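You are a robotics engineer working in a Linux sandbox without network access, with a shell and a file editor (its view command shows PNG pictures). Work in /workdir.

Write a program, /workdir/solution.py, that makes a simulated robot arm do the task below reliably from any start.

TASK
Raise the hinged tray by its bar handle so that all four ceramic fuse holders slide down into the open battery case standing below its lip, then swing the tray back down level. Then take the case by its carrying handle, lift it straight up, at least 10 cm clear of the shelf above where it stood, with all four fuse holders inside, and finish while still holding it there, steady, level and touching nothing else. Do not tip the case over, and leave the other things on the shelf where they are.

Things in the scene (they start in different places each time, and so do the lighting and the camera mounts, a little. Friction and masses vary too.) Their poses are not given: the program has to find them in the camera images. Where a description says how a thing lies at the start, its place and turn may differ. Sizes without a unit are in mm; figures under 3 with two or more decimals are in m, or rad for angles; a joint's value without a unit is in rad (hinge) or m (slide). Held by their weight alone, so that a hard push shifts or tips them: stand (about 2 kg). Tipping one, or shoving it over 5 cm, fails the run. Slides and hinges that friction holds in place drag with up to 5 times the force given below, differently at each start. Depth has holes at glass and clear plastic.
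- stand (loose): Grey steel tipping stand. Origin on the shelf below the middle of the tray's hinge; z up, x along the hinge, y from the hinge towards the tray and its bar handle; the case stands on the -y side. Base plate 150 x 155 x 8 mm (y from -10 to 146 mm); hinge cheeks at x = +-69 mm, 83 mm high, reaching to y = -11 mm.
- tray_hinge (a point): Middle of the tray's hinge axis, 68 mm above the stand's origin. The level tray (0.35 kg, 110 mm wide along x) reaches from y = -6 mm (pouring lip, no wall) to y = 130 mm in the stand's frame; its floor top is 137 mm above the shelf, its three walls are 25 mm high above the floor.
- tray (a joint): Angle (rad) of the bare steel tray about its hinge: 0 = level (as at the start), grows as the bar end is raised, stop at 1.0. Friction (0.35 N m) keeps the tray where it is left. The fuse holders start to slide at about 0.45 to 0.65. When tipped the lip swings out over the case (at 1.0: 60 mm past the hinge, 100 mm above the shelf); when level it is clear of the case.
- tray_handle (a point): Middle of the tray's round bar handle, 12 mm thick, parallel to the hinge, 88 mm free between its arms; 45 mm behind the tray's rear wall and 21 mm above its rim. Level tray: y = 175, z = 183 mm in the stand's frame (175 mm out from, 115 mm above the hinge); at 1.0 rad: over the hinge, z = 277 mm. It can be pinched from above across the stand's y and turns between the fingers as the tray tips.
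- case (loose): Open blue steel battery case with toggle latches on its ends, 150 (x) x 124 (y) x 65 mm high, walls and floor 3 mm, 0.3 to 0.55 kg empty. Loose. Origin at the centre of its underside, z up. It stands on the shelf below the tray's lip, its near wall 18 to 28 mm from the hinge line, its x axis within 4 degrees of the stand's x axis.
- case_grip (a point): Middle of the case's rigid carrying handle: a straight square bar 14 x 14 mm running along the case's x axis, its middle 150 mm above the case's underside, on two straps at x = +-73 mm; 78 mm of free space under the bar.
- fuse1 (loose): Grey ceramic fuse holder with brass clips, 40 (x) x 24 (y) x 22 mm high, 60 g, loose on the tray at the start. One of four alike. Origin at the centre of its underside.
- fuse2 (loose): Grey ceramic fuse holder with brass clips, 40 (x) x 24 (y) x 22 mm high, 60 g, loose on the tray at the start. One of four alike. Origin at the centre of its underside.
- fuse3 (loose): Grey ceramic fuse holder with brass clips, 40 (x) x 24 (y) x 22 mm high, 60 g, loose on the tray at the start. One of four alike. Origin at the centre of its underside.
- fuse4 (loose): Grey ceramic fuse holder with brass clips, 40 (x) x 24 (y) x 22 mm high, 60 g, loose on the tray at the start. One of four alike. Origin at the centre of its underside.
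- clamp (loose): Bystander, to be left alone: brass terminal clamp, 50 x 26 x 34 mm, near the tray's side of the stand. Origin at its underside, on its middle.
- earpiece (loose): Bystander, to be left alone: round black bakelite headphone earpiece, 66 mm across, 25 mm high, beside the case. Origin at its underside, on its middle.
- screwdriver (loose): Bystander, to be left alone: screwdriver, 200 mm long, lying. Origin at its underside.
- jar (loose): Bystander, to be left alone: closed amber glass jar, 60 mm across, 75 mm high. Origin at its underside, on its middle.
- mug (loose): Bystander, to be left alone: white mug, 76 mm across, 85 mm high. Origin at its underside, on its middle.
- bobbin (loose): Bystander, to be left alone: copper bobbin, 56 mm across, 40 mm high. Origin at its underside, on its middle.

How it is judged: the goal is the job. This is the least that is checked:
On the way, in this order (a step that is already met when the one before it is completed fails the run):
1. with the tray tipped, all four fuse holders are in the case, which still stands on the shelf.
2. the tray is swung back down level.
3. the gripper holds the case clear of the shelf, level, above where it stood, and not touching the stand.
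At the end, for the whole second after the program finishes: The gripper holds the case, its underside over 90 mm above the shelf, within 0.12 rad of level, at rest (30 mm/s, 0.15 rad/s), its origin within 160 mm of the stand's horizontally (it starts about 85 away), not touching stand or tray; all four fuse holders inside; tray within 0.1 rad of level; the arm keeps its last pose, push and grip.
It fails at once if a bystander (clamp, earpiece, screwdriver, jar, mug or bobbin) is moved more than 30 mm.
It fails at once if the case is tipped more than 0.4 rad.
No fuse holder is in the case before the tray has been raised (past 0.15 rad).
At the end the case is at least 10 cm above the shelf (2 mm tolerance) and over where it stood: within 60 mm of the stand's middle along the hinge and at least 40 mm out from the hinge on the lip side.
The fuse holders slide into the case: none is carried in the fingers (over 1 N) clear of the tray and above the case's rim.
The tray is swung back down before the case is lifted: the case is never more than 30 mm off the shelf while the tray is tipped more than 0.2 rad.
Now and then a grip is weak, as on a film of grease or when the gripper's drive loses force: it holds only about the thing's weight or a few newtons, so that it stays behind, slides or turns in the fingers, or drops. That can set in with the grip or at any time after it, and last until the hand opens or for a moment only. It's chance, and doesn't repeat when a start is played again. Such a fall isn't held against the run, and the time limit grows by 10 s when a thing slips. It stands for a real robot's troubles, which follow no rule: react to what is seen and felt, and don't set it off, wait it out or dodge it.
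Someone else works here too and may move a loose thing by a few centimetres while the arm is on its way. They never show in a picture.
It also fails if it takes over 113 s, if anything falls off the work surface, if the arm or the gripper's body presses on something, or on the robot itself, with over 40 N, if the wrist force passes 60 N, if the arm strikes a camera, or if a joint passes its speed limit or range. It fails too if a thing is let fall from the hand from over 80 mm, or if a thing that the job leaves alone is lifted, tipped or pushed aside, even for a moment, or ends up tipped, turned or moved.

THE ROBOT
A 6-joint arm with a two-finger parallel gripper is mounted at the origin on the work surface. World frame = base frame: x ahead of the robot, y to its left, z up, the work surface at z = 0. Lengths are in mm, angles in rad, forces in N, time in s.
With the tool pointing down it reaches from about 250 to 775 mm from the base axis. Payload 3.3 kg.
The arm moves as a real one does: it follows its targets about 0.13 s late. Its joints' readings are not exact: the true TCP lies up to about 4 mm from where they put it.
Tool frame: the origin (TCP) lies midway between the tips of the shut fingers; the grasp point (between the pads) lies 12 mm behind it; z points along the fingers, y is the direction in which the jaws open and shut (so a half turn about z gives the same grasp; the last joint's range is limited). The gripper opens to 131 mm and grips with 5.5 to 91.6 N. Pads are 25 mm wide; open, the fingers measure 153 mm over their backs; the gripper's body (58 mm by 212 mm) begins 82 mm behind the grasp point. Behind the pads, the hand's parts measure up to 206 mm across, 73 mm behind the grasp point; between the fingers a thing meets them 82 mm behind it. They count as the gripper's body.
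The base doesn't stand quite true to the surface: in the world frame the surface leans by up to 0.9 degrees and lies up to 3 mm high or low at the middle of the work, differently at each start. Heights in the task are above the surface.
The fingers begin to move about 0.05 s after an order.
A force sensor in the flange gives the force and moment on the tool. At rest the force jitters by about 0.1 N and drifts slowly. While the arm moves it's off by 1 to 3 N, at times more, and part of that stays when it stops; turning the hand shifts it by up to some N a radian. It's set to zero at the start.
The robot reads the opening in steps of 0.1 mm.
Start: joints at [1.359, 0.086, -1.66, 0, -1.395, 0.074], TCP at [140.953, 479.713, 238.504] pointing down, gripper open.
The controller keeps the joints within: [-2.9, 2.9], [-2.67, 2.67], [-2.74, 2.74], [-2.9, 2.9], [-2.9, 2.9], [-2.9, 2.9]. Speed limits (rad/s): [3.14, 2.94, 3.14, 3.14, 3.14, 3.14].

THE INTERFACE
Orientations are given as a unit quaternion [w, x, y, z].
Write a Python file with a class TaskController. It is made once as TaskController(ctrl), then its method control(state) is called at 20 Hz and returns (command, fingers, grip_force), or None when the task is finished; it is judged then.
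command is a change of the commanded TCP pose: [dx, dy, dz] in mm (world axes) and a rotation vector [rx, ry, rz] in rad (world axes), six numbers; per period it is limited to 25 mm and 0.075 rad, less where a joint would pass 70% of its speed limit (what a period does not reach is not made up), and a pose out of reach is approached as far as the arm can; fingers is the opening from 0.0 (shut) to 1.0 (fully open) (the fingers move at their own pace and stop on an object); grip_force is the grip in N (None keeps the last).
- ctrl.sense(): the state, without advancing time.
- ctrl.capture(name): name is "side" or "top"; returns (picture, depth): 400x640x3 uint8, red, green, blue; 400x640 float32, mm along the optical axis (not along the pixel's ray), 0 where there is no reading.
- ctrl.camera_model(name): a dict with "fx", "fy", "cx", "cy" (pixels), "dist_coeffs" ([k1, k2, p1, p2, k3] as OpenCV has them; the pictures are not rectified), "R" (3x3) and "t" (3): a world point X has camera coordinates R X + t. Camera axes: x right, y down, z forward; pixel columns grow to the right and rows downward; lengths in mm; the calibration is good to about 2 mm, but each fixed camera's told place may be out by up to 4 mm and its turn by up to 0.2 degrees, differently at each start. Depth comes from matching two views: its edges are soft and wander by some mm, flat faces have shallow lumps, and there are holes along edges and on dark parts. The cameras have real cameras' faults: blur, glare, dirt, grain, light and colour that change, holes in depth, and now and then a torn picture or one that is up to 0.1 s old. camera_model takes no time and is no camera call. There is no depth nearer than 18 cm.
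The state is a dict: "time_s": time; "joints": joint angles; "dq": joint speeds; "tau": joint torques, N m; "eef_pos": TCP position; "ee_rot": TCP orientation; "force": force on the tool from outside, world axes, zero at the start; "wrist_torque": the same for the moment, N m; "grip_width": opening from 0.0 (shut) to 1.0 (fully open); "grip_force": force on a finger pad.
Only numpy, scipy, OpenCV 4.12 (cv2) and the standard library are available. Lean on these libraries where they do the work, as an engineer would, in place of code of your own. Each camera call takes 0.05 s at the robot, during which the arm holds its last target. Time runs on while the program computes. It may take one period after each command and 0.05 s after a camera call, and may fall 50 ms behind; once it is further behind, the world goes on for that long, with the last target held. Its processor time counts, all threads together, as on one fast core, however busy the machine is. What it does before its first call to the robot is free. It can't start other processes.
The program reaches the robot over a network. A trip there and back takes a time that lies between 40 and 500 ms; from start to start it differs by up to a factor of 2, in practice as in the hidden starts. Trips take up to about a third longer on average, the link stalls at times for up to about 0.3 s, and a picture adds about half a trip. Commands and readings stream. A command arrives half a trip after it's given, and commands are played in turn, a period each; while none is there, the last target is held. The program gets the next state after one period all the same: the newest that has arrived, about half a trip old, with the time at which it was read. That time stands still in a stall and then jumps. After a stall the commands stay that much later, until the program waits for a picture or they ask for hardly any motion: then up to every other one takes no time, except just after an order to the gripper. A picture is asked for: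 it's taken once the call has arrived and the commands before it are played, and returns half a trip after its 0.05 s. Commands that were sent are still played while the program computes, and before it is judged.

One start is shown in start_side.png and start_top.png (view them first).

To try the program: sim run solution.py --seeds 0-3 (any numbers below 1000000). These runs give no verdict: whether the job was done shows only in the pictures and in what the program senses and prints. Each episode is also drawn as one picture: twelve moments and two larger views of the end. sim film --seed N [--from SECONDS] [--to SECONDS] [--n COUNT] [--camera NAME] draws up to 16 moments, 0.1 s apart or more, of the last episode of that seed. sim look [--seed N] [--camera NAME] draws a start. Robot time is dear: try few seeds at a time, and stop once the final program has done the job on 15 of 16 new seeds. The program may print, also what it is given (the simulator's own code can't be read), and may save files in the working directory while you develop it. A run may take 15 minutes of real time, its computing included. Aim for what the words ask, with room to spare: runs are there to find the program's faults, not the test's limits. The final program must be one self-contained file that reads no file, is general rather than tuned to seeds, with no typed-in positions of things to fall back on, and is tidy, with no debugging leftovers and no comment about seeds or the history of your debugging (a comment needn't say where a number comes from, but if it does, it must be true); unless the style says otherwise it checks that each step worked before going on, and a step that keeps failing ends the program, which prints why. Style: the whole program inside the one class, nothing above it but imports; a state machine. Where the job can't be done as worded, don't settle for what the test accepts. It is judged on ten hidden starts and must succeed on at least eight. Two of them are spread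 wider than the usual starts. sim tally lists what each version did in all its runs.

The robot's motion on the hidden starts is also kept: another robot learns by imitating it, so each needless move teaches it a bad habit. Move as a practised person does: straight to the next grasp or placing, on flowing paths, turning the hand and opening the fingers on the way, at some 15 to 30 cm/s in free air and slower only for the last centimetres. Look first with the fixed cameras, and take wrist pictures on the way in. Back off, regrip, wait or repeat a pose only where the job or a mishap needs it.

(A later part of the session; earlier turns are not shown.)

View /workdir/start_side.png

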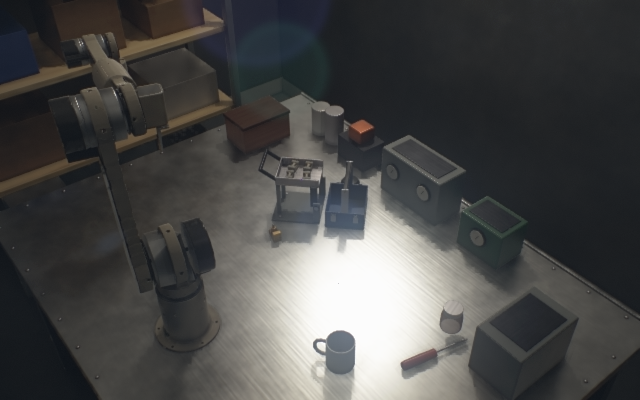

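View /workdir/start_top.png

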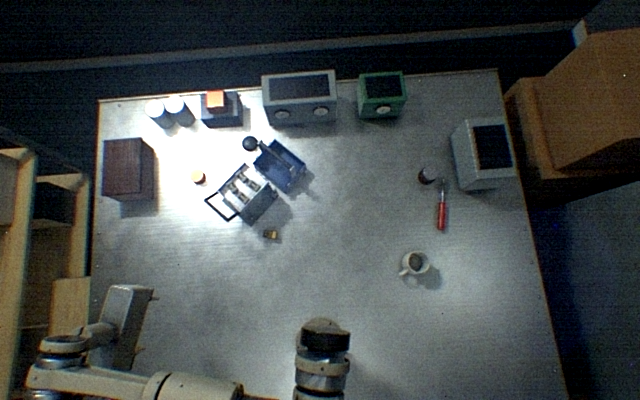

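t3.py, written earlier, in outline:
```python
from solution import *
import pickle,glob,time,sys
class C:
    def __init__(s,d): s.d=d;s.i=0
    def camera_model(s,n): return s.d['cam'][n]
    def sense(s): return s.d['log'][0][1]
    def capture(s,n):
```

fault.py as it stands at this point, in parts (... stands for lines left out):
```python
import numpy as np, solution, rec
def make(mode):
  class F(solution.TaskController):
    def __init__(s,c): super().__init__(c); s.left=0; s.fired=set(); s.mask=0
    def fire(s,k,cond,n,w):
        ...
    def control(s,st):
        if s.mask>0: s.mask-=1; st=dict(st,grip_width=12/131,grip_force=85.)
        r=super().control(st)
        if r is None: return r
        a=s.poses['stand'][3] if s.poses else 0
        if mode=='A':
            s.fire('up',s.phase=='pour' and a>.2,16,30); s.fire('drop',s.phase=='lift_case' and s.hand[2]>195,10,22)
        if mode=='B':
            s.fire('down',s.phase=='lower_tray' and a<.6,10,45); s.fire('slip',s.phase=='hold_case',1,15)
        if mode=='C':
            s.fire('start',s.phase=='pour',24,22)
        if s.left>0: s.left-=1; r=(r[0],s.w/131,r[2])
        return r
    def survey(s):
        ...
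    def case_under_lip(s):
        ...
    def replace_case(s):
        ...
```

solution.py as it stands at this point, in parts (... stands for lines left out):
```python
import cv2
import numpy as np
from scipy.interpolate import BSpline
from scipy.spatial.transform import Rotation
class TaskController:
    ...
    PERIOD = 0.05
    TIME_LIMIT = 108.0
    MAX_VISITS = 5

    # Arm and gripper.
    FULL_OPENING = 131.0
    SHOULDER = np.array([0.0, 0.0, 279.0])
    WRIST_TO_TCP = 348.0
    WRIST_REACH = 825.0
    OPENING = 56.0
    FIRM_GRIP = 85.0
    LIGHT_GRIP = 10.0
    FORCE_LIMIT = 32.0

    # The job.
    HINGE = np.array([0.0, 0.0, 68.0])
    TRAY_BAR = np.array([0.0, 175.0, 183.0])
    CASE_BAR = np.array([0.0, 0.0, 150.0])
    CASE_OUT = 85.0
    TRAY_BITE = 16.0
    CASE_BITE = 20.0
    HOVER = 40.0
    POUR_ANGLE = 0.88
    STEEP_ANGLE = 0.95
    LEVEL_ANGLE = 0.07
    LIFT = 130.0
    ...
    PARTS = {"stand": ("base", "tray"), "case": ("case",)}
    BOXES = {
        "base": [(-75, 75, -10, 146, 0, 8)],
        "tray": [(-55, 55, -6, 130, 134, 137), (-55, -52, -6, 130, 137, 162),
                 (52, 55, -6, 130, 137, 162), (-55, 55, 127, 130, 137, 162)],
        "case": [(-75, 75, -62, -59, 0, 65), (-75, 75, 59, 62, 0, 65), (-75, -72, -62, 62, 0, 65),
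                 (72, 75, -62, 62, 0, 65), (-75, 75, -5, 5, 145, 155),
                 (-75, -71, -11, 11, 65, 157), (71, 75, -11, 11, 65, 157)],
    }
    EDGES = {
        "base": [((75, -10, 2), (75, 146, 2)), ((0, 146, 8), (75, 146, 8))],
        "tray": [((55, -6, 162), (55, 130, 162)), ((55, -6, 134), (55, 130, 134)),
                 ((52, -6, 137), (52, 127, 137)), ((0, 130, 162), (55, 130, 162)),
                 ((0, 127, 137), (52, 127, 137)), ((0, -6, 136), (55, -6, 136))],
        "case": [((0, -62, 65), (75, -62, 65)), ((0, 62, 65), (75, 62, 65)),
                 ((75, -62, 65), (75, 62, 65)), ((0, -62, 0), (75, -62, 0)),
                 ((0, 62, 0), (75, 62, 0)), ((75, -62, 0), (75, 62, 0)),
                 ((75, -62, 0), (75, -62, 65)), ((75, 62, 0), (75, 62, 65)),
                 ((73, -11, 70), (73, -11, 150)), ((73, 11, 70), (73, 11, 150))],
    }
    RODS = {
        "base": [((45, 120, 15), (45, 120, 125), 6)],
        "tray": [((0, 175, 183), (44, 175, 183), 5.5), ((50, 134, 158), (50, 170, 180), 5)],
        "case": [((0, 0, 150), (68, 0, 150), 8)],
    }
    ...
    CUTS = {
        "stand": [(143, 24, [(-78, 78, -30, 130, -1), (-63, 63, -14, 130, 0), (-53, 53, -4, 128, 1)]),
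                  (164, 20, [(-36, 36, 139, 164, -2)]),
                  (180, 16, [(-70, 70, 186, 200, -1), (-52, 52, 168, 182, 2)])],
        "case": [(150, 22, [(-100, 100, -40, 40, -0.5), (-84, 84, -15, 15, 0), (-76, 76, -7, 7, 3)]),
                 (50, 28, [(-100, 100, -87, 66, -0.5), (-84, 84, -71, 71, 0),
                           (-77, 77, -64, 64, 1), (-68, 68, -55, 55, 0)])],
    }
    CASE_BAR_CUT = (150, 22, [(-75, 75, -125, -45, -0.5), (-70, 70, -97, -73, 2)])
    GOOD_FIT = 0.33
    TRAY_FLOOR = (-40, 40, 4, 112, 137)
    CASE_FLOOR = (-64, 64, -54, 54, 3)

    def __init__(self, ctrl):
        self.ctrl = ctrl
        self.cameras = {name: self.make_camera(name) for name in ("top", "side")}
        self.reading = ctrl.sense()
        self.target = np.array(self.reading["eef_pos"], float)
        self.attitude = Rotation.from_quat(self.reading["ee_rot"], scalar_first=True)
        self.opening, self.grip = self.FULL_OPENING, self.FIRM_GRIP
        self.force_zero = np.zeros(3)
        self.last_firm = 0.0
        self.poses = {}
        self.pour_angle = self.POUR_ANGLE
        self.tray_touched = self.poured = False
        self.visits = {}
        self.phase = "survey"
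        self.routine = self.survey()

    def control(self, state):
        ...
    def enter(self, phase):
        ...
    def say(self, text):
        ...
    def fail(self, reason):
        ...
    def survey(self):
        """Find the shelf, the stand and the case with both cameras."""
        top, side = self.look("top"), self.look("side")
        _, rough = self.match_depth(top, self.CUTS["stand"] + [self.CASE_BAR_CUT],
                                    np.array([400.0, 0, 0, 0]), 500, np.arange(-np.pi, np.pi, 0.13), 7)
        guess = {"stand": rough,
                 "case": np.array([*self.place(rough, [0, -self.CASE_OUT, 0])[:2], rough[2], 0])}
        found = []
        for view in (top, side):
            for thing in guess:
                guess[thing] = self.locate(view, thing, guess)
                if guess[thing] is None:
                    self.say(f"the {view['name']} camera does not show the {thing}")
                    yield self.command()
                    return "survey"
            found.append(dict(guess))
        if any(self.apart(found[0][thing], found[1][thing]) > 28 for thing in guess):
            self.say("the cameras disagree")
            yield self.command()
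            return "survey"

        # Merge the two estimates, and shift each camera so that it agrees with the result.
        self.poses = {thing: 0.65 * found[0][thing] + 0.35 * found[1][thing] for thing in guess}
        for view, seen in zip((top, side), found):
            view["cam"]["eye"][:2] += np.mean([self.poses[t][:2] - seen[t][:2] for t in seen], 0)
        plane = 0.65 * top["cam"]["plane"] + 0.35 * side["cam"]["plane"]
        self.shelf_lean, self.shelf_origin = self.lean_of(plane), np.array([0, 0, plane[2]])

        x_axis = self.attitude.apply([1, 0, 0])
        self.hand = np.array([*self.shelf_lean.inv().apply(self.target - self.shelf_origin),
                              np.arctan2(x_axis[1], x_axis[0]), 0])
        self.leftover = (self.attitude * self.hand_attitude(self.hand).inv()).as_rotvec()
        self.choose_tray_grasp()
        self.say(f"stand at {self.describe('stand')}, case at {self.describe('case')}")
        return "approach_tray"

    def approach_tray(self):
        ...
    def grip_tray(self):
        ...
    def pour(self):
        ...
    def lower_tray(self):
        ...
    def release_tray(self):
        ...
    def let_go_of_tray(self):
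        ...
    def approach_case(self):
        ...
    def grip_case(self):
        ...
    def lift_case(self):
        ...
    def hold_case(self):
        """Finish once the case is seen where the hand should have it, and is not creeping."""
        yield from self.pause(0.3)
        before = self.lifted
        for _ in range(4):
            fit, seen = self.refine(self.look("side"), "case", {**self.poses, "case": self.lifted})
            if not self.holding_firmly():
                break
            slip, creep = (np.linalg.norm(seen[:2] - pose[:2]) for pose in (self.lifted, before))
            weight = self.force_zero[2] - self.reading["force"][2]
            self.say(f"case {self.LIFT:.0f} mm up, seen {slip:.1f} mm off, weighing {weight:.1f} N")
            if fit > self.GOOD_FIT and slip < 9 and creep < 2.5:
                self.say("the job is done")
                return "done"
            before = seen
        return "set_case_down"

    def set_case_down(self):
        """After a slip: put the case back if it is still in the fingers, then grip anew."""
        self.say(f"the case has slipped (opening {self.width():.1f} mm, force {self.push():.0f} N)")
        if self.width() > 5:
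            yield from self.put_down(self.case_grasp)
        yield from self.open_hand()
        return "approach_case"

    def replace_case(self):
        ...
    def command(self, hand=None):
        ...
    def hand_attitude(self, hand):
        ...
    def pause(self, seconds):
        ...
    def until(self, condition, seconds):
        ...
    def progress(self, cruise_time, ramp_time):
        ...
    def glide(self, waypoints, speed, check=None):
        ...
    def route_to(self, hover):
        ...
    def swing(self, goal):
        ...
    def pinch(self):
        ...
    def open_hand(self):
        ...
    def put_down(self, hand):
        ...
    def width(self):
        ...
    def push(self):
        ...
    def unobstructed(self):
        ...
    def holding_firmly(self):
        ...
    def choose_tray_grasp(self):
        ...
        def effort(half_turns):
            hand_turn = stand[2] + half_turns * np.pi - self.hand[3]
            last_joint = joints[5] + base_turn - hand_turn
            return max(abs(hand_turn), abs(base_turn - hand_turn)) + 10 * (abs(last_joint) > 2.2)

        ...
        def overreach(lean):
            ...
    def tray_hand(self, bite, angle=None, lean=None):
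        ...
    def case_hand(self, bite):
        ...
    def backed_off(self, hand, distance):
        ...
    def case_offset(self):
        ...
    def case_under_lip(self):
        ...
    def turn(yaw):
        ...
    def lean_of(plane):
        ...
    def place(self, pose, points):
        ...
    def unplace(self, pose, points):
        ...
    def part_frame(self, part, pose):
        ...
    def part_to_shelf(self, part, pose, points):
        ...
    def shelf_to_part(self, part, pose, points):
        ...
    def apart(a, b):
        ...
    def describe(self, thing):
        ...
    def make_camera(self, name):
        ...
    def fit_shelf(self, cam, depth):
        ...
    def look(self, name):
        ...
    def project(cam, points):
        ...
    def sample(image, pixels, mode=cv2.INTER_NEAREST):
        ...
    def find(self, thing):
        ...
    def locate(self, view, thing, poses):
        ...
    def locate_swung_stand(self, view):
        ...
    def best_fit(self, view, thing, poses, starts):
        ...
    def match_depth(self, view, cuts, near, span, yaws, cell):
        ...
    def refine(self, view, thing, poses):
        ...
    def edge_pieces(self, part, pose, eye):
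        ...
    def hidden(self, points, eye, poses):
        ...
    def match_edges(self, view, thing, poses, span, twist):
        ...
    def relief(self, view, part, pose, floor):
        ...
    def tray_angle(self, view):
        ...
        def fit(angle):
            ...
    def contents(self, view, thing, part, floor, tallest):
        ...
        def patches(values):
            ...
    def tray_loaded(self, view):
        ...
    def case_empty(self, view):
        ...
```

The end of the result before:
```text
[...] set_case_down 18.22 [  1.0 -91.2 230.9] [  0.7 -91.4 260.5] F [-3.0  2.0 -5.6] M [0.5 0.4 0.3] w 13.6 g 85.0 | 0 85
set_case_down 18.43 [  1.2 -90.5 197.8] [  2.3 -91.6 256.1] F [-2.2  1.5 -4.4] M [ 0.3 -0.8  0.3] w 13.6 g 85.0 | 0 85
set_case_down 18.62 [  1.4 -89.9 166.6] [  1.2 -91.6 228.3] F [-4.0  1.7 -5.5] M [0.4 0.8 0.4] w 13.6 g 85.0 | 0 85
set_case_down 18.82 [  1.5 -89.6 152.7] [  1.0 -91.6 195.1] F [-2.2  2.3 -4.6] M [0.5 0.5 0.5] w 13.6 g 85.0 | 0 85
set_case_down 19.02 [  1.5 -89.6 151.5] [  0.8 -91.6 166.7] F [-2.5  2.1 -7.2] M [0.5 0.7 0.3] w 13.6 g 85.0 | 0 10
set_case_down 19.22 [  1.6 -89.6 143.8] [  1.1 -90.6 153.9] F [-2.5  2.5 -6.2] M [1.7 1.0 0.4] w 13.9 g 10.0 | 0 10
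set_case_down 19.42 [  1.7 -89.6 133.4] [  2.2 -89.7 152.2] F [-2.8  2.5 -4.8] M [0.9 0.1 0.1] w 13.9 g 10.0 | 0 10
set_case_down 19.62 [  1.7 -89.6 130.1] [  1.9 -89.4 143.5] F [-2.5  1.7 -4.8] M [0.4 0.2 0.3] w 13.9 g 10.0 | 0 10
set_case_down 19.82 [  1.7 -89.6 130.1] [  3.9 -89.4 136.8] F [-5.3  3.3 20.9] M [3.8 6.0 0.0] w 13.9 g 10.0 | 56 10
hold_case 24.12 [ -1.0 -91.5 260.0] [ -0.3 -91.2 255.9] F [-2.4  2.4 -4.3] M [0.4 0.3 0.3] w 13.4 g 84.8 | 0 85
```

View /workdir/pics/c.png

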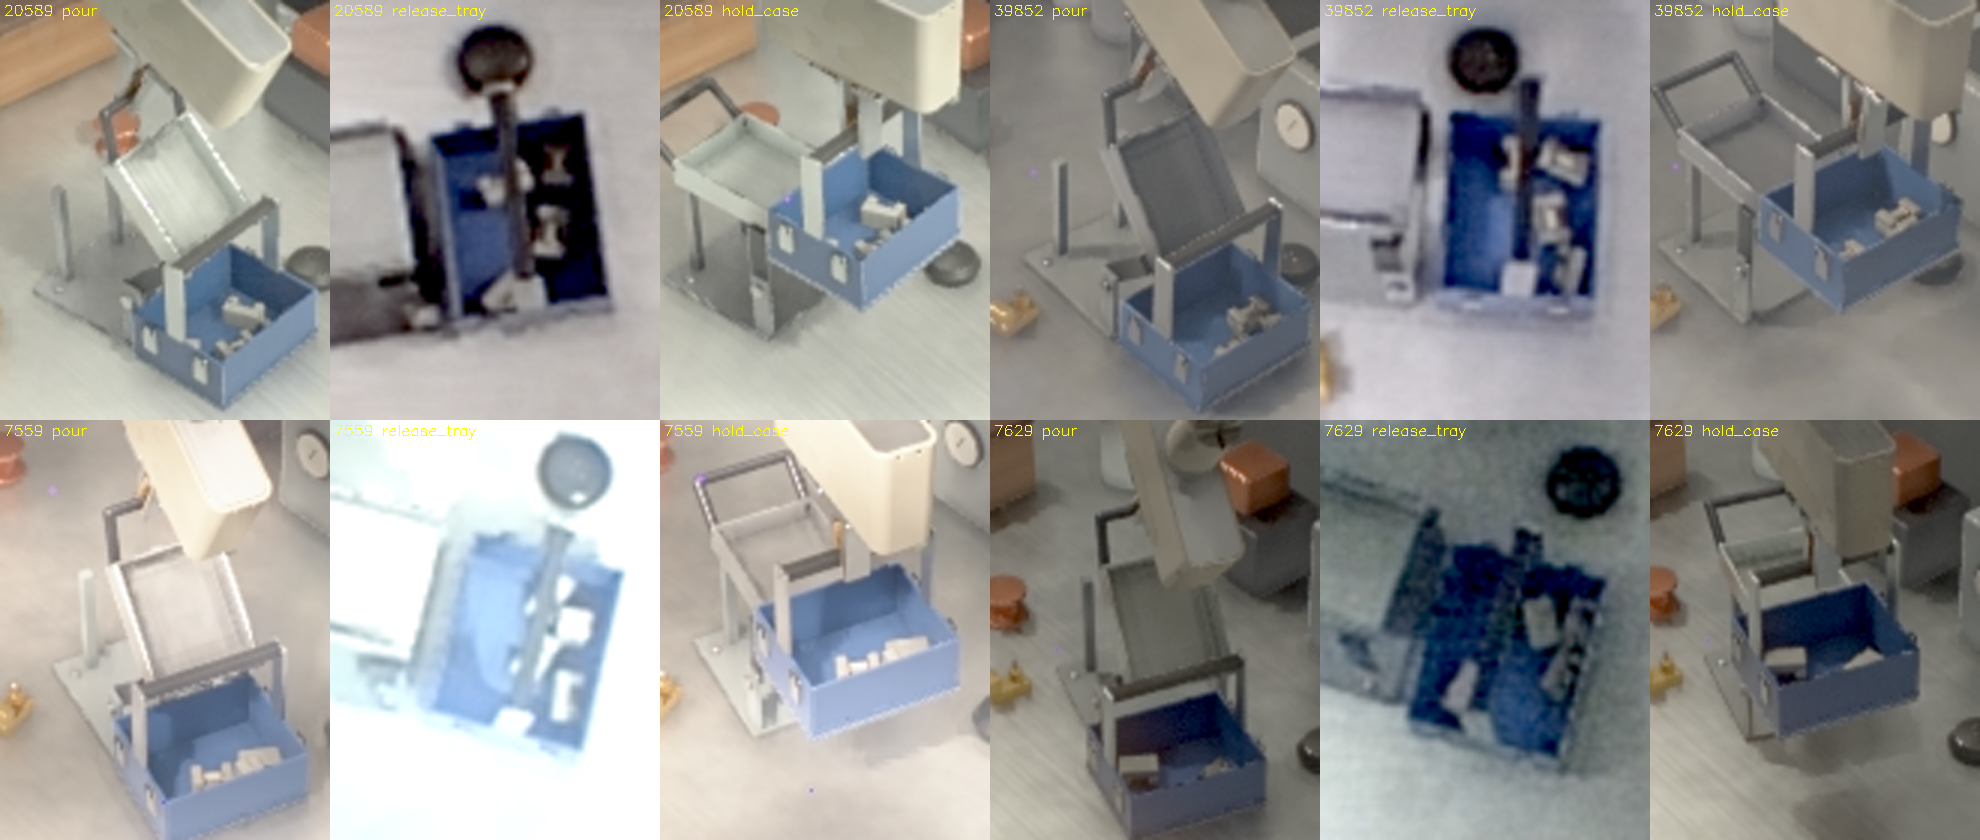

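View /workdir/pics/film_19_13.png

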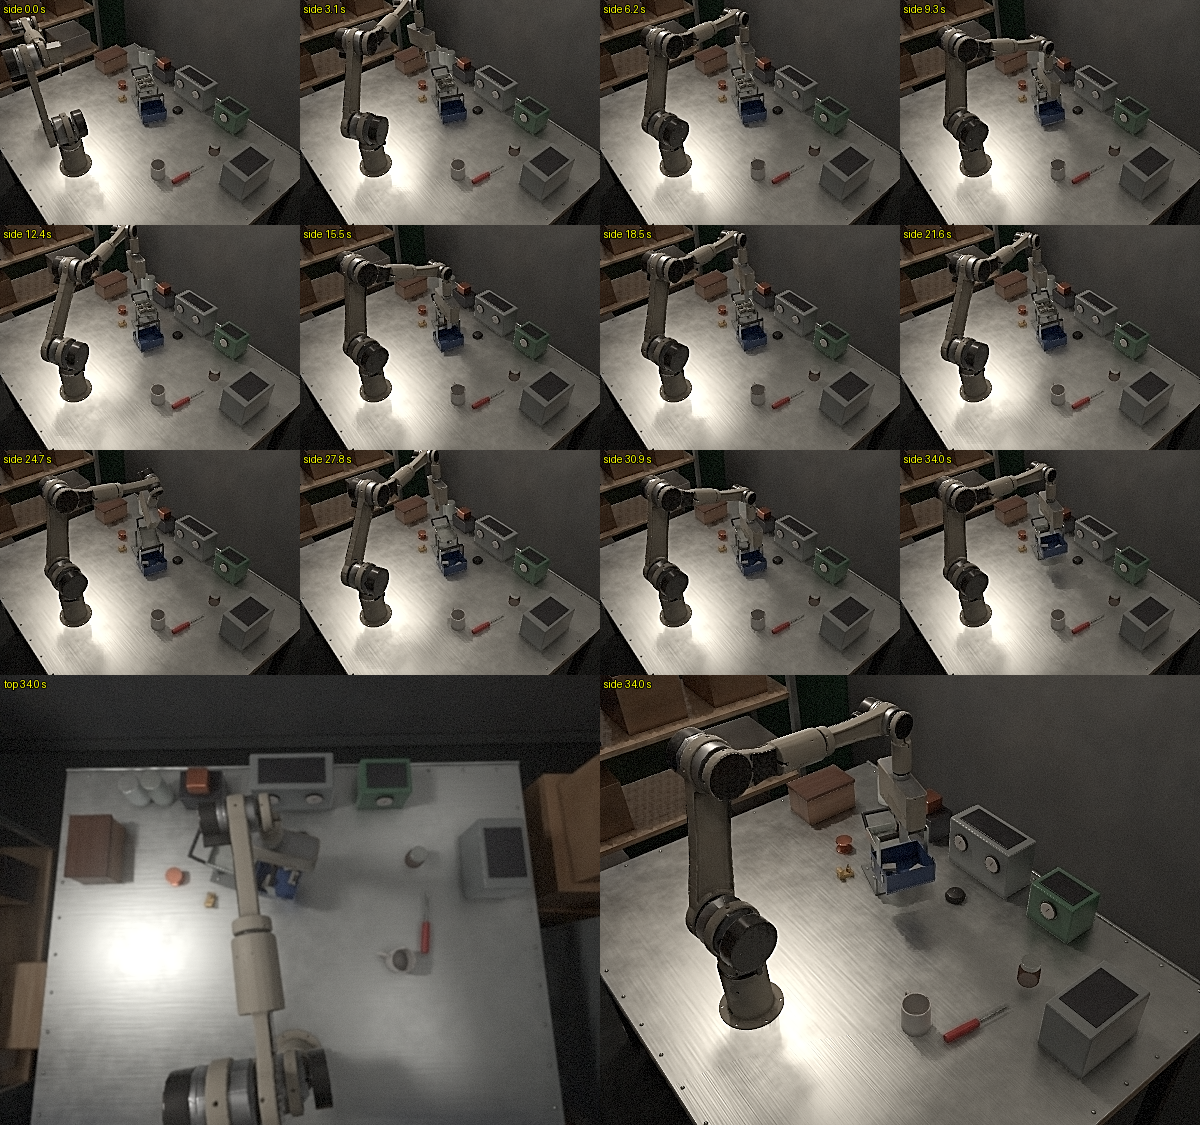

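```bash
cd /workdir; mv logs/* old/; python3 - <<'E'
s=open('solution.py').read()
def rep(a,b):
    global s
    assert s.count(a)==1,a
    s=s.replace(a,b)
a=s.index('        found = []\n');b=s.index('        plane = 0.65')
s=s[:a]+'''        found = []
        for view, trust in ((top, 0.65), (side, 0.35)):
            seen = {thing: self.locate(view, thing, guess) for thing in guess}
            if any(pose is None for pose in seen.values()):
                self.say(f"the {view['name']} camera does not show both stand and case")
            elif found and any(self.apart(seen[thing], guess[thing]) > 28 for thing in seen):
                self.say("the cameras disagree")
            else:
                found.append((view["cam"], seen, trust))
                guess = seen
        if len(found) < (2 if self.visits["survey"] == 1 else 1):
            yield self.command()
            return "survey"

        # Merge the estimates, and shift each camera so that it agrees with the result.
        cams, sightings, trusts = zip(*found)
        self.poses = {thing: np.average([seen[thing] for seen in sightings], 0, trusts) for thing in guess}
        for cam, seen in zip(cams, sightings):
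            cam["eye"][:2] += np.mean([self.poses[thing][:2] - seen[thing][:2] for thing in seen], 0)
'''+s[b:]
rep('''        self.phase = "survey"
        self.routine = self.survey()
''','''        self.enter("survey")
''')
a=s.index('        before = self.lifted\n');b=s.index('    def set_case_down')
s=s[:a]+'''        before, sightings = self.lifted, 0
        for _ in range(3):
            fit, seen = self.refine(self.look("side"), "case", {**self.poses, "case": self.lifted})
            weight = self.force_zero[2] - self.reading["force"][2]
            if not self.holding_firmly():
                return "set_case_down"
            if fit < self.GOOD_FIT:
                continue
            slip, creep = (np.linalg.norm(seen[:2] - pose[:2]) for pose in (self.lifted, before))
            if slip < 9 and creep < 3:
                self.say(f"done: the case, weighing {weight:.1f} N, is seen {slip:.1f} mm from its place in the hand")
                return "done"
            if slip >= 9 and sightings:
                break
            before, sightings = seen, sightings + 1
        if not sightings and weight > 3:
            self.say(f"done: the case is not to be seen, but its {weight:.1f} N hang in the hand")
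            return "done"
        return "set_case_down"

'''+s[b:]
open('solution.py','w').write(s)
E
cat > t6.py <<'E'
from t3 import *
from scipy.optimize import least_squares
for f in sorted(glob.glob('old/*.pkl')):
    d=pickle.load(open(f,'rb'));c=C(d);T=TaskController(c);T.say=lambda t:0
    try: next(T.routine)
    except StopIteration as e: r=e.value
    c.i=0;V=[T.look('top'),T.look('side')];fits=[round(float(T.refine(v,k,T.poses)[0]),2) for v in V for k in T.poses]
    g=lambda:T.match_depth(V[0],T.CUTS['stand']+[T.CASE_BAR_CUT],np.array([400.,0,0,0]),500,np.arange(-np.pi,np.pi,.13),7)[0]
    a=g();px=T.project(V[0]['cam'],T.place(T.poses['stand'],[[x,y,z] for x in(-95,95) for y in(-165,200) for z in(0,185)]))
    m=cv2.fillConvexPoly(np.zeros((400,640),np.uint8),cv2.convexHull(px.astype(np.int32)),1);V[0]['height'][m>0]=0
    print(f,r,fits,round(a),round(g()))
ax=np.array([[0,0,1],[0,1,0],[0,-1,0],[0,0,1],[0,-1,0],[0,0,1.]]);off=np.array([[0,13.5,0],[0,0,391.8],[0,0,472.2],[0,-50.4,0],[0,0,348.3],[0,0,0]])
def fk(q):
    R=np.eye(3);p=np.array([0,0,279.]);J=[]
    for i in range(6):
        J.append((R@ax[i],p.copy()));R=R@cv2.Rodrigues(ax[i]*q[i])[0];p=p+R@off[i]
    return p,R,np.array([np.r_[np.cross(a,p-o),a] for a,o in J]).T
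st=d['log'][0][1];q0=st['joints'];D=fk(q0)[1].T@Rotation.from_quat(st['ee_rot'],scalar_first=True).as_matrix()
hand0=T.hand.copy();att0=T.attitude;tg0=T.target.copy();T.holding_firmly=lambda:True
for x in(360,500,660):
 for y in(-200,50,260):
  for yaw in(-1.1,-.5,.3,.9):
    S=np.array([x,y,yaw,0.]);T.poses={'stand':S,'case':np.r_[T.place(S,[0,-85,0])[:2],yaw,0]}
    if max(np.hypot(*T.place(S,[0,k,0])[:2]) for k in(175,-85))>775: continue
    T.hand,T.attitude,T.target=hand0.copy(),att0,tg0.copy();T.choose_tray_grasp();T.trim=0
    def run():
        yield from T.glide(T.route_to(T.tray_hand(-40)),280);yield from T.glide([T.tray_hand(16)],130);yield from T.swing(.88);yield from T.swing(0)
        yield from T.glide(T.route_to(T.case_hand(-40)),260);yield from T.glide([T.case_hand(20)],130);yield from T.glide([T.case_hand(-110)],150)
    q=q0.copy();Q=[q];E=0;mx=np.zeros(2)
    for cmd,_,_ in run():
        mx=np.maximum(mx,[np.linalg.norm(cmd[:3]),np.linalg.norm(cmd[3:])])
        for _ in range(4):
            p,R,J=fk(q);e=np.r_[T.target-p,cv2.Rodrigues(T.attitude.as_matrix()@(R@D).T)[0].ravel()];q=q+np.linalg.solve(J,e)
        Q.append(q);E=max(E,abs(e).max())
    Q=np.array(Q);print(x,y,yaw,'lean %.2f k %d'%(T.lean,T.half_turns),'max|q|',abs(Q).max(0).round(1),'min|q3| %.2f dq %.2f err %.2f'%(abs(Q[:,2]).min(),abs(np.diff(Q,axis=0)).max()*20,E),mx)
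E
OMP_NUM_THREADS=1 python3 t6.py
```

```text
old/12331.pkl approach_tray [0.54, 0.57, 0.49, 0.52] 576 489
old/20589.pkl approach_tray [0.61, 0.7, 0.45, 0.61] 570 433
old/21579.pkl approach_tray [0.46, 0.63, 0.42, 0.46] 515 446
old/22941.pkl approach_tray [0.59, 0.63, 0.43, 0.51] 586 463
old/24593.pkl approach_tray [0.56, 0.5, 0.47, 0.49] 599 436
old/30337.pkl approach_tray [0.55, 0.49, 0.52, 0.57] 578 443
old/39852.pkl approach_tray [0.53, 0.57, 0.41, 0.5] 600 449
old/40504.pkl approach_tray [0.46, 0.56, 0.43, 0.51] 563 425
old/59643.pkl approach_tray [0.53, 0.54, 0.44, 0.54] 556 437
old/65759.pkl approach_tray [0.52, 0.47, 0.53, 0.49] 546 384
old/66242.pkl approach_tray [0.55, 0.56, 0.43, 0.51] 573 477
old/7559.pkl approach_tray [0.53, 0.57, 0.52, 0.53] 560 475
old/7629.pkl approach_tray [0.56, 0.57, 0.45, 0.53] 576 419
360 -200 -1.1 lean 0.40 k 0 max|q| [1.4 0.5 2.1 0.5 1.8 1.1] min|q3| 1.24 dq 0.86 err 0.00 [13.859  0.047]
360 -200 -0.5 lean 0.40 k 0 max|q| [1.4 0.2 2.  0.5 1.6 0.8] min|q3| 1.66 dq 0.96 err 0.00 [13.856  0.043]
360 -200 0.3 lean 0.40 k 0 max|q| [1.4 0.5 2.4 0.4 1.8 0.9] min|q3| 1.60 dq 1.34 err 0.00 [13.661  0.029]
360 -200 0.9 lean 0.40 k 0 max|q| [1.4 1.1 2.6 0.4 1.9 1.4] min|q3| 1.55 dq 1.57 err 0.00 [13.692  0.026]
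360 50 -1.1 lean 0.40 k 1 max|q| [1.4 0.6 2.3 0.2 1.9 2. ] min|q3| 1.11 dq 1.11 err 0.00 [13.659  0.026]
360 50 -0.5 lean 0.40 k 0 max|q| [1.4 0.4 2.2 0.5 1.7 1.1] min|q3| 1.37 dq 0.86 err 0.00 [13.115  0.059]
360 50 0.3 lean 0.40 k 0 max|q| [1.4 0.3 2.1 0.4 1.6 0.8] min|q3| 1.66 dq 1.09 err 0.00 [13.417  0.051]
360 50 0.9 lean 0.40 k 0 max|q| [1.4 0.6 2.4 0.4 1.8 0.9] min|q3| 1.66 dq 1.45 err 0.00 [13.798  0.026]
360 260 -1.1 lean 0.35 k 1 max|q| [1.4 0.8 2.2 0.2 1.9 1.4] min|q3| 0.76 dq 1.37 err 0.00 [13.744  0.028]
360 260 -0.5 lean 0.40 k 0 max|q| [1.4 0.8 2.1 0.3 2.  1.3] min|q3| 0.78 dq 1.35 err 0.00 [12.982  0.06 ]
360 260 0.3 lean 0.40 k 0 max|q| [1.4 0.4 2.  0.5 1.7 0.9] min|q3| 1.33 dq 1.02 err 0.00 [12.982  0.059]
360 260 0.9 lean 0.40 k 0 max|q| [1.4 0.1 1.9 0.4 1.6 0.6] min|q3| 1.64 dq 1.06 err 0.00 [12.982  0.058]
500 -200 -1.1 lean 0.25 k 1 max|q| [1.4 0.8 1.8 0.6 1.8 2.9] min|q3| 0.78 dq 1.08 err 0.00 [13.867  0.026]
500 -200 -0.5 lean 0.40 k 0 max|q| [1.4 0.5 1.8 0.5 1.7 0.7] min|q3| 1.22 dq 0.73 err 0.00 [13.856  0.037]
500 -200 0.3 lean 0.40 k 0 max|q| [1.4 0.4 2.  0.4 1.8 0.8] min|q3| 1.24 dq 1.02 err 0.00 [13.76   0.026]
500 -200 0.9 lean 0.40 k 0 max|q| [1.4 0.7 2.4 0.3 2.  1.3] min|q3| 1.12 dq 1.00 err 0.00 [13.826  0.026]
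500 50 -1.1 lean 0.20 k 1 max|q| [1.4 0.8 2.1 0.4 1.8 2.3] min|q3| 0.78 dq 1.21 err 0.00 [13.899  0.026]
500 50 -0.5 lean 0.40 k 0 max|q| [1.4 0.8 1.9 0.5 1.9 1. ] min|q3| 0.88 dq 1.06 err 0.00 [13.699  0.048]
500 50 0.3 lean 0.40 k 0 max|q| [1.4 0.2 1.7 0.4 1.6 0.6] min|q3| 1.50 dq 0.83 err 0.00 [13.89   0.039]
500 50 0.9 lean 0.40 k 0 max|q| [1.4 0.4 2.2 0.4 1.8 0.9] min|q3| 1.33 dq 1.15 err 0.00 [13.804  0.026]
500 260 -1.1 lean 0.05 k 1 max|q| [1.4 0.8 2.2 0.2 1.7 1.5] min|q3| 0.67 dq 1.18 err 0.00 [13.709  0.026]
500 260 -0.5 lean 0.10 k 0 max|q| [1.4 0.8 1.9 0.7 1.7 1.2] min|q3| 0.73 dq 1.08 err 0.00 [13.628  0.054]
500 260 0.3 lean 0.40 k 0 max|q| [1.4 0.6 1.7 0.5 1.7 0.7] min|q3| 1.07 dq 0.89 err 0.00 [13.9    0.049]
500 260 0.9 lean 0.40 k 0 max|q| [1.4 0.4 1.8 0.4 1.7 0.5] min|q3| 1.24 dq 0.83 err 0.00 [13.701  0.035]
660 -200 -0.5 lean 0.05 k 0 max|q| [1.4 0.8 1.8 0.8 1.7 0.5] min|q3| 0.70 dq 0.97 err 0.00 [13.973  0.031]
660 -200 0.3 lean 0.45 k 0 max|q| [1.4 0.8 1.9 0.5 2.  0.6] min|q3| 0.60 dq 0.89 err 0.00 [13.732  0.026]
660 -200 0.9 lean 0.45 k 0 max|q| [1.4 1.1 2.1 0.4 2.2 1.2] min|q3| 0.26 dq 1.51 err 0.00 [13.853  0.026]
660 50 -0.5 lean 0.00 k 0 max|q| [1.4 0.9 1.7 0.9 1.7 0.8] min|q3| 0.58 dq 1.02 err 0.00 [13.773  0.037]
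660 50 0.3 lean 0.40 k 0 max|q| [1.4 0.6 1.7 0.5 1.7 0.4] min|q3| 0.93 dq 0.63 err 0.00 [13.734  0.029]
660 50 0.9 lean 0.45 k 0 max|q| [1.4 0.8 1.9 0.5 2.  0.9] min|q3| 0.68 dq 1.05 err 0.00 [13.644  0.026]
660 260 0.3 lean 0.10 k 0 max|q| [1.4 0.8 1.7 0.8 1.7 0.4] min|q3| 0.70 dq 0.96 err 0.00 [13.769  0.029]
660 260 0.9 lean 0.45 k 0 max|q| [1.4 0.9 1.7 0.5 2.  0.6] min|q3| 0.51 dq 0.86 err 0.00 [13.542  0.026]
```

```bash
cd /workdir; python3 - <<'E'
s=open('solution.py').read()
def rep(a,b):
    global s
    assert s.count(a)==1,a
    s=s.replace(a,b)
rep("abs(last_joint) > 2.2","abs(last_joint) > 1.7")
rep("    CASE_BAR_CUT = (150, 22, [(-75, 75, -125, -45, -0.5), (-70, 70, -97, -73, 2)])\n",
"""    # The two bars, weighted heavily, tell stand and case from boxes of the tray's size.
    SEARCH_CUTS = CUTS["stand"] + [(150, 22, [(-75, 75, -130, -40, -1), (-70, 70, -93, -77, 7)]),
                                   (180, 16, [(-52, 52, 169, 181, 4)])]
""")
rep('''self.match_depth(top, self.CUTS["stand"] + [self.CASE_BAR_CUT],
                                    np.array([400.0, 0, 0, 0]), 500, np.arange(-np.pi, np.pi, 0.13), 7)''',
'''self.match_depth(top, self.SEARCH_CUTS, np.array([self.WRIST_REACH / 2, 0, 0, 0]),
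                                    500, np.arange(-np.pi, np.pi, 0.1), 7)''')
open('solution.py','w').write(s)
E
sed -i "s/T.CUTS\['stand'\]+\[T.CASE_BAR_CUT\]/T.SEARCH_CUTS/;s/np.pi,.13/np.pi,.1/" t6.py; OMP_NUM_THREADS=1 python3 t6.py | grep -E 'pkl|-1.1 '
```

```text
old/12331.pkl approach_tray [0.54, 0.57, 0.49, 0.52] 762 521
old/20589.pkl approach_tray [0.61, 0.7, 0.45, 0.61] 731 457
old/21579.pkl approach_tray [0.46, 0.63, 0.42, 0.46] 786 497
old/22941.pkl approach_tray [0.59, 0.63, 0.43, 0.51] 813 509
old/24593.pkl approach_tray [0.56, 0.5, 0.47, 0.49] 835 504
old/30337.pkl approach_tray [0.55, 0.49, 0.52, 0.56] 764 481
old/39852.pkl approach_tray [0.53, 0.57, 0.41, 0.5] 838 521
old/40504.pkl approach_tray [0.46, 0.56, 0.43, 0.51] 769 479
old/59643.pkl approach_tray [0.53, 0.54, 0.44, 0.54] 753 517
old/65759.pkl approach_tray [0.52, 0.47, 0.53, 0.49] 725 421
old/66242.pkl approach_tray [0.55, 0.56, 0.43, 0.51] 733 536
old/7559.pkl approach_tray [0.53, 0.56, 0.52, 0.53] 800 509
old/7629.pkl approach_tray [0.56, 0.57, 0.45, 0.53] 768 491
360 -200 -1.1 lean 0.40 k 0 max|q| [1.4 0.5 2.1 0.5 1.8 1.1] min|q3| 1.24 dq 0.86 err 0.00 [13.859  0.047]
360 50 -1.1 lean 0.40 k 0 max|q| [1.4 0.6 2.3 0.2 1.8 1.4] min|q3| 1.12 dq 1.11 err 0.00 [13.064  0.06 ]
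360 260 -1.1 lean 0.35 k 1 max|q| [1.4 0.8 2.2 0.2 1.9 1.4] min|q3| 0.76 dq 1.37 err 0.00 [13.744  0.028]
500 -200 -1.1 lean 0.25 k 0 max|q| [1.4 0.8 1.8 0.6 1.8 1. ] min|q3| 0.78 dq 1.08 err 0.00 [13.867  0.042]
500 50 -1.1 lean 0.20 k 0 max|q| [1.4 0.8 2.1 0.4 1.8 1.4] min|q3| 0.78 dq 1.21 err 0.00 [13.899  0.053]
500 260 -1.1 lean 0.05 k 1 max|q| [1.4 0.8 2.2 0.2 1.7 1.5] min|q3| 0.67 dq 1.18 err 0.00 [13.709  0.026]
```

```bash
cd /workdir; sed -i 's/    OPENING = 56.0/    OPENING = 52.0/' solution.py; sed -n 85,470p solution.py; awk 'length>120' solution.py
```

```text
    }
    # The two bars, weighted heavily, tell stand and case from boxes of the tray's size.
    SEARCH_CUTS = CUTS["stand"] + [(150, 22, [(-75, 75, -130, -40, -1), (-70, 70, -93, -77, 7)]),
                                   (180, 16, [(-52, 52, 169, 181, 4)])]
    GOOD_FIT = 0.33
    TRAY_FLOOR = (-40, 40, 4, 112, 137)
    CASE_FLOOR = (-64, 64, -54, 54, 3)

    def __init__(self, ctrl):
        self.ctrl = ctrl
        self.cameras = {name: self.make_camera(name) for name in ("top", "side")}
        self.reading = ctrl.sense()
        self.target = np.array(self.reading["eef_pos"], float)
        self.attitude = Rotation.from_quat(self.reading["ee_rot"], scalar_first=True)
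        self.opening, self.grip = self.FULL_OPENING, self.FIRM_GRIP
        self.force_zero = np.zeros(3)
        self.last_firm = 0.0
        self.poses = {}
        self.pour_angle = self.POUR_ANGLE
        self.tray_touched = self.poured = False
        self.visits = {}
        self.enter("survey")

    def control(self, state):
        self.reading = state
        while self.phase not in ("done", "failed"):
            if state["time_s"] > self.TIME_LIMIT:
                self.phase = self.fail("out of time")
                break
            try:
                return next(self.routine)
            except StopIteration as end:
                self.enter(end.value)
        return None

    def enter(self, phase):
        self.visits[phase] = self.visits.get(phase, 0) + 1
        if self.visits[phase] > self.MAX_VISITS:
            phase = self.fail(f"{phase} was tried {self.MAX_VISITS} times")
        self.phase = phase
        if phase not in ("done", "failed"):
            self.routine = getattr(self, phase)()

    def say(self, text):
        print(f"{self.reading['time_s']:5.1f} s {self.phase}: {text}")

    def fail(self, reason):
        self.say("giving up, " + reason)
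        return "failed"

    # ------------------------------------------------------------------ states

    def survey(self):
        """Find the shelf, the stand and the case with both cameras."""
        top, side = self.look("top"), self.look("side")
        _, rough = self.match_depth(top, self.SEARCH_CUTS, np.array([self.WRIST_REACH / 2, 0, 0, 0]),
                                    500, np.arange(-np.pi, np.pi, 0.1), 7)
        guess = {"stand": rough,
                 "case": np.array([*self.place(rough, [0, -self.CASE_OUT, 0])[:2], rough[2], 0])}
        found = []
        for view, trust in ((top, 0.65), (side, 0.35)):
            seen = {thing: self.locate(view, thing, guess) for thing in guess}
            if any(pose is None for pose in seen.values()):
                self.say(f"the {view['name']} camera does not show both stand and case")
            elif found and any(self.apart(seen[thing], guess[thing]) > 28 for thing in seen):
                self.say("the cameras disagree")
            else:
                found.append((view["cam"], seen, trust))
                guess = seen
        if len(found) < (2 if self.visits["survey"] == 1 else 1):
            yield self.command()
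            return "survey"

        # Merge the estimates, and shift each camera so that it agrees with the result.
        cams, sightings, trusts = zip(*found)
        self.poses = {thing: np.average([seen[thing] for seen in sightings], 0, trusts) for thing in guess}
        for cam, seen in zip(cams, sightings):
            cam["eye"][:2] += np.mean([self.poses[thing][:2] - seen[thing][:2] for thing in seen], 0)
        plane = 0.65 * top["cam"]["plane"] + 0.35 * side["cam"]["plane"]
        self.shelf_lean, self.shelf_origin = self.lean_of(plane), np.array([0, 0, plane[2]])

        x_axis = self.attitude.apply([1, 0, 0])
        self.hand = np.array([*self.shelf_lean.inv().apply(self.target - self.shelf_origin),
                              np.arctan2(x_axis[1], x_axis[0]), 0])
        self.leftover = (self.attitude * self.hand_attitude(self.hand).inv()).as_rotvec()
        self.choose_tray_grasp()
        self.say(f"stand at {self.describe('stand')}, case at {self.describe('case')}")
        return "approach_tray"

    def approach_tray(self):
        """Stop just short of the bar and check that nothing has been moved meanwhile."""
        self.opening = self.OPENING
        hover = self.tray_hand(-self.HOVER)
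        yield from self.glide(self.route_to(hover), 280)
        view, stand = self.find("stand")
        self.force_zero = self.reading["force"]
        if stand is None:
            return "approach_tray"
        shift = self.apart(stand, self.poses["stand"])
        if shift > 5:
            self.poses["stand"] = stand
            self.say(f"the stand is now at {self.describe('stand')}")
        if shift > 10:
            return "approach_tray"
        if not self.poured:
            case = self.locate(view, "case", self.poses)
            if case is not None and self.apart(case, self.poses["case"]) > 6:
                self.poses["case"] = case
                self.say(f"the case is now at {self.describe('case')}")
            if self.poses["stand"][3] < 0.15 and not self.case_under_lip():
                self.say("the case is not under the lip")
                return "approach_case"
        return "grip_tray"

    def grip_tray(self):
        self.tray_touched = True
        arrived = yield from self.glide([self.tray_hand(-self.HOVER / 2), self.tray_hand(self.TRAY_BITE)],
                                        130, self.unobstructed)
        if not (arrived and (yield from self.pinch())):
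            self.say("no hold on the bar")
            return "let_go_of_tray"
        self.trim = 0.0
        return "lower_tray" if self.poured else "pour"

    def pour(self):
        if not (yield from self.swing(self.pour_angle)):
            return "let_go_of_tray"
        yield from self.pause(0.2)
        view = self.look("side")
        if not self.holding_firmly():
            return "let_go_of_tray"
        if self.pour_angle < self.STEEP_ANGLE and self.tray_loaded(view):
            self.say("something is still on the tray")
            self.pour_angle = self.STEEP_ANGLE
            return "pour"
        self.poured = True
        return "lower_tray"

    def lower_tray(self):
        return "release_tray" if (yield from self.swing(0.0)) else "let_go_of_tray"

    def release_tray(self):
        """Let go, and check from above that the tray is level and empty and the case filled."""
        yield from self.pause(0.15)
        self.opening = self.OPENING
        yield from self.pause(0.1)
        for _ in range(2):
            view = self.look("top")
            for thing in self.poses:
                pose = self.locate(view, thing, self.poses)
                if pose is not None:
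                    self.poses[thing] = pose
            angle, loaded, empty = self.tray_angle(view), self.tray_loaded(view), self.case_empty(view)
            if angle < self.LEVEL_ANGLE and not loaded and not empty:
                self.say(f"the tray is empty and level ({angle:.2f} rad), the case filled")
                return "approach_case"
        if angle >= self.LEVEL_ANGLE:
            self.say(f"the tray is still at {angle:.2f} rad")
            return "let_go_of_tray"
        if loaded:
            self.say("something is still on the tray")
            self.poured, self.pour_angle = False, self.STEEP_ANGLE
            return "grip_tray"
        return self.fail("the fuse holders have left the tray but are not in the case")

    def let_go_of_tray(self):
        """After a bad grip: back off and see where the tray was left."""
        self.say(f"letting go (opening {self.width():.1f} mm, force {self.push():.0f} N)")
        self.opening = self.OPENING
        yield from self.pause(0.25)
        yield from self.glide([self.backed_off(self.hand, self.TRAY_BITE + self.HOVER + 12)], 150)
        _, stand = self.find("stand")
        if stand is not None:
            self.poses["stand"] = stand
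            self.say(f"the tray is at {stand[3]:.2f} rad")
        return "approach_tray"

    def approach_case(self):
        """Stop just above the handle and check where the case stands now."""
        self.opening = self.OPENING
        yield from self.glide(self.route_to(self.case_hand(-self.HOVER)), 260)
        _, case = self.find("case")
        self.force_zero = self.reading["force"]
        if case is None:
            return "approach_case"
        shift = self.apart(case, self.poses["case"])
        if shift > 6:
            self.poses["case"] = case
            self.say(f"the case is now at {self.describe('case')}")
        else:
            self.poses["case"] = (self.poses["case"] + case) / 2
        return "approach_case" if shift > 12 else "grip_case"

    def grip_case(self):
        self.case_grasp = self.case_hand(self.CASE_BITE)
        arrived = yield from self.glide([self.case_hand(-self.HOVER / 2), self.case_grasp],
                                        130, self.unobstructed)
        if not arrived:
            self.say("the fingers met something")
            return "approach_case"
        self.opening, self.grip = 0.0, self.FIRM_GRIP
        yield from self.pause(0.3)
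        view = self.look("side")
        if not (yield from self.pinch()):
            self.say("no hold on the handle")
            yield from self.open_hand()
            return "approach_case"
        _, self.poses["case"] = self.refine(view, "case", self.poses)
        return "lift_case" if self.poured else "replace_case"

    def lift_case(self):
        """Straight up, giving the lip a few mm more room if the case stands close to it."""
        room = max(0.0, self.case_offset()[1] + self.CASE_OUT + 3)
        rise = self.turn(self.poses["stand"][2]) @ [0, -room, self.LIFT]
        self.lifted = self.poses["case"] + [rise[0], rise[1], 0, rise[2]]
        path = [self.hand + [rise[0], rise[1], rise[2] * share, 0, 0] for share in (0.4, 1)]
        return "hold_case" if (yield from self.glide(path, 150, self.holding_firmly)) else "set_case_down"

    def hold_case(self):
        """Finish once the case is seen where the hand should have it, and is not creeping."""
        yield from self.pause(0.3)
        before, sightings = self.lifted, 0
        for _ in range(3):
            fit, seen = self.refine(self.look("side"), "case", {**self.poses, "case": self.lifted})
            weight = self.force_zero[2] - self.reading["force"][2]
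            if not self.holding_firmly():
                return "set_case_down"
            if fit < self.GOOD_FIT:
                continue
            slip, creep = (np.linalg.norm(seen[:2] - pose[:2]) for pose in (self.lifted, before))
            if slip < 9 and creep < 3:
                self.say(f"done: the case, weighing {weight:.1f} N, is seen {slip:.1f} mm from its place in the hand")
                return "done"
            if slip >= 9 and sightings:
                break
            before, sightings = seen, sightings + 1
        if not sightings and weight > 3:
            self.say(f"done: the case is not to be seen, but its {weight:.1f} N hang in the hand")
            return "done"
        return "set_case_down"

    def set_case_down(self):
        """After a slip: put the case back if it is still in the fingers, then grip anew."""
        self.say(f"the case has slipped (opening {self.width():.1f} mm, force {self.push():.0f} N)")
        if self.width() > 5:
            yield from self.put_down(self.case_grasp)
        yield from self.open_hand()
        return "approach_case"

    def replace_case(self):
        """Someone has moved the case: bring it back under the lip by the shortest way."""
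        stand, case = self.poses["stand"], self.poses["case"]
        x, y, yaw = self.case_offset()
        spot = self.place(stand, [np.clip(x, -12, 12), np.clip(y, -95, -88), 0])
        move = np.array([spot[0] - case[0], spot[1] - case[1], 0, np.clip(yaw, -0.06, 0.06) - yaw, 0])
        up = np.array([0, 0, 10.0, 0, 0])
        yield from self.glide([self.hand + up, self.hand + up + move], 100, self.holding_firmly)
        yield from self.put_down(self.case_grasp + move)
        yield from self.open_hand()
        self.poses["case"] = case + move[[0, 1, 3, 2]]
        return "approach_tray"

    # ------------------------------------------------------------------ motion

    def command(self, hand=None):
        """One period's command: on to the given hand pose, or stay."""
        change = np.zeros(6)
        if hand is not None:
            self.hand = hand
            self.leftover *= 0.85
            target = self.shelf_lean.apply(hand[:3]) + self.shelf_origin
            attitude = Rotation.from_rotvec(self.leftover) * self.hand_attitude(hand)
            change = np.append(target - self.target, (attitude * self.attitude.inv()).as_rotvec())
            self.target, self.attitude = target, attitude
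        return change, self.opening / self.FULL_OPENING, self.grip

    def hand_attitude(self, hand):
        return self.shelf_lean * Rotation.from_euler("ZX", [hand[3], np.pi + hand[4]])

    def pause(self, seconds):
        for _ in range(round(seconds / self.PERIOD)):
            yield self.command()

    def until(self, condition, seconds):
        """Stay until the condition holds; False if it does not within the time."""
        deadline = self.reading["time_s"] + seconds
        while not condition():
            if self.reading["time_s"] > deadline:
                return False
            yield self.command()
        return True

    def progress(self, cruise_time, ramp_time):
        """Shares of a move done after each period, easing in and out."""
        cruise = np.ones(max(1, int(np.ceil(cruise_time / self.PERIOD))))
        speed = np.convolve(cruise, np.hanning(round(ramp_time / self.PERIOD) + 2)[1:-1])
        return np.cumsum(speed) / speed.sum()

    def glide(self, waypoints, speed, check=None):
        """Follow a smooth curve past the waypoints to the last; False if the check stops it."""
        points = np.array([self.hand, *waypoints])
        degree = min(2, len(points) - 1)
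        knots = np.r_[[0] * degree, np.linspace(0, 1, len(points) - degree + 1), [1] * degree]
        curve = BSpline(knots, points, degree)(np.linspace(0, 1, 200))
        steps = np.diff(curve, axis=0)
        times = np.maximum(np.linalg.norm(steps[:, :3], axis=1) / speed,
                           np.linalg.norm(steps[:, 3:], axis=1) / 1.2)
        clock = np.append(0, np.cumsum(times))
        if clock[-1] < 1e-3:
            return True
        for share in self.progress(clock[-1], 0.3 + speed / 900):
            if check and not check():
                return False
            yield self.command(np.array([np.interp(share * clock[-1], clock, c) for c in curve.T]))
        return True

    def route_to(self, hover):
        """Waypoints that draw the fingers off a bar, pass over both handles and come down on hover."""
        if np.linalg.norm(hover[:3] - self.hand[:3]) < 25:
            return [hover]
        stand = self.poses["stand"]
        bars = (self.part_to_shelf("tray", stand, self.TRAY_BAR), self.place(self.poses["case"], self.CASE_BAR))
        if min(np.linalg.norm(self.hand[:3] - bar) for bar in bars) < self.HOVER - 5:
            route = [self.backed_off(self.hand, 75)]
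        else:
            route = []
        last = (route or [self.hand])[-1]
        if np.linalg.norm(hover[:2] - last[:2]) > 60:
            middle = (last + hover) / 2
            middle[2] = max(middle[2] + 25, 245)
            route += [middle, self.backed_off(hover, 30)]
        return route + [hover]

    def swing(self, goal):
        """Swing the tray with the hand turning along, so that the pads carry the hinge's drag."""
        start = self.poses["stand"][3]
        for share in self.progress(abs(goal - start) / 0.52, 0.7):
            if not self.holding_firmly():
                return False
            angle = start + (goal - start) * share
            self.poses["stand"][3] = angle
            # With the tray steep, a height error would lift or press the stand: yield to it.
            steep = np.clip((angle - 0.2) / 0.4, 0, 1)
            press = self.reading["force"][2] - self.force_zero[2]
            excess = press - np.clip(press, -5, 8)
            self.trim = np.clip(self.trim + 0.15 * steep * excess * self.PERIOD, -5, 5)
            # A light grip lets the bar slide in the pads when the tray meets its rest.
            self.grip = self.LIGHT_GRIP if goal == 0 and angle < 0.13 else self.FIRM_GRIP
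            yield self.command(self.tray_hand(self.TRAY_BITE) + [0, 0, (self.trim - 1.2) * steep, 0, 0])
        return True

    def pinch(self):
        """Close the fingers, anew if the grip comes out weak; True once they hold a bar."""
        for _ in range(2):
            self.opening, self.grip = 0.0, self.FIRM_GRIP
            if not (yield from self.until(lambda: self.width() < 18, 2.5)):
                return False
            if (yield from self.until(lambda: self.reading["grip_force"] > self.grip / 2, 0.4)):
                return self.width() > 7
            if self.width() < 7:
                return False
            self.say(f"weak grip ({self.reading['grip_force']:.0f} N), gripping anew")
            self.opening = self.OPENING
            yield from self.until(lambda: self.width() > 25, 1.5)
        return False

    def open_hand(self):
        self.opening = self.OPENING
        yield from self.pause(0.25)

    def put_down(self, hand):
        """Lower the case, the last bit so lightly held that it can slide up in the pads."""
        if self.hand[2] > hand[2] + 25:
            yield from self.glide([hand + [0, 0, 22, 0, 0]], 170)
        self.grip = self.LIGHT_GRIP
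        yield from self.glide([hand], 60)

    def width(self):
        return self.reading["grip_width"] * self.FULL_OPENING

    def push(self):
        return np.linalg.norm(self.reading["force"] - self.force_zero)

    def unobstructed(self):
        return self.push() < self.FORCE_LIMIT / 2
```

```bash
cd /workdir; python3 - <<'E'
s=open('solution.py').read()
def rep(a,b):
    global s
    assert s.count(a)==1,a
    s=s.replace(a,b)
rep('''        if self.width() > 5:
            yield from self.put_down(self.case_grasp)
        yield from self.open_hand()
''','''        yield from self.put_down(self.case_grasp)
''')
rep('''        yield from self.put_down(self.case_grasp + move)
        yield from self.open_hand()
''','''        yield from self.put_down(self.case_grasp + move)
''')
rep('''        """Lower the case, the last bit so lightly held that it can slide up in the pads."""
        if self.hand[2] > hand[2] + 25:
            yield from self.glide([hand + [0, 0, 22, 0, 0]], 170)
        self.grip = self.LIGHT_GRIP
        yield from self.glide([hand], 60)
''','''        """Lower the case and let go; fingers that have lost it stay above its handle."""
        clear = hand + [0, 0, self.CASE_BITE + 16, 0, 0]
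        if self.width() > 10 and self.hand[2] > clear[2]:
            yield from self.glide([clear], 170)
        yield from self.until(lambda: np.linalg.norm(self.reading["eef_pos"] - self.target) < 3, 1.2)
        if self.width() > 10:
            for command in self.glide([hand], 70):
                yield command
                # A light grip lets a handle that has slipped slide back up in the pads.
                if self.hand[2] < hand[2] + self.CASE_BITE + 4:
                    self.grip = self.LIGHT_GRIP
        yield from self.open_hand()
''')
rep('''            yield from self.glide([clear], 170)
''','''            yield from self.glide([clear], 170)
''')
rep('''        self.leftover = (self''','''        # The hand starts square to the world, not to the shelf; command() fades the difference out.
        self.leftover = (self''')
open('solution.py','w').write(s)
t=open('fault.py').read()
t=t.replace("        if s.left>0:","""        if mode=='E':
            s.fire('slip',s.phase=='hold_case',1,15)
            if s.visits.get('set_case_down')==1: s.fire('late',s.hand[2]<200,4,22); s.mask=0
            s.fire('slip2',s.phase=='hold_case' and s.visits['hold_case']==2,1,15)
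        if s.left>0:""")
open('fault.py','w').write(t)
E
sed "s/'A'/'E'/" fA.py > fE.py; sim run fE.py --seeds 14
```

```text
seed 14: ran (33.11 s, 0.42 s of it while the program computed)
  peaks (forces smoothed over 0.04 s; joint_speed as a share of its limit): {'wrist_N': 24.75, 'joint_speed': 0.28}
  printed:
      0.7 s survey: stand at (513, -103) mm, 0.22 rad, case at (535, -184) mm, 0.24 rad
     11.3 s release_tray: the tray is empty and level (0.00 rad), the case filled
       FAULT slip 16.6
     17.7 s set_case_down: the case has slipped (opening 13.6 mm, force 7 N)
       FAULT late 18.3
     20.3 s approach_case: the case is now at (534, -177) mm, 0.26 rad
       FAULT slip2 23.2
     24.3 s set_case_down: the case has slipped (opening 13.6 mm, force 7 N)
     31.7 s hold_case: done: the case, weighing 6.8 N, is seen 1.5 mm from its place in the hand
    log /workdir/logs/28540.pkl
seed 14 drawn, picture: /workdir/pics/film_20_14.png
1 run
```

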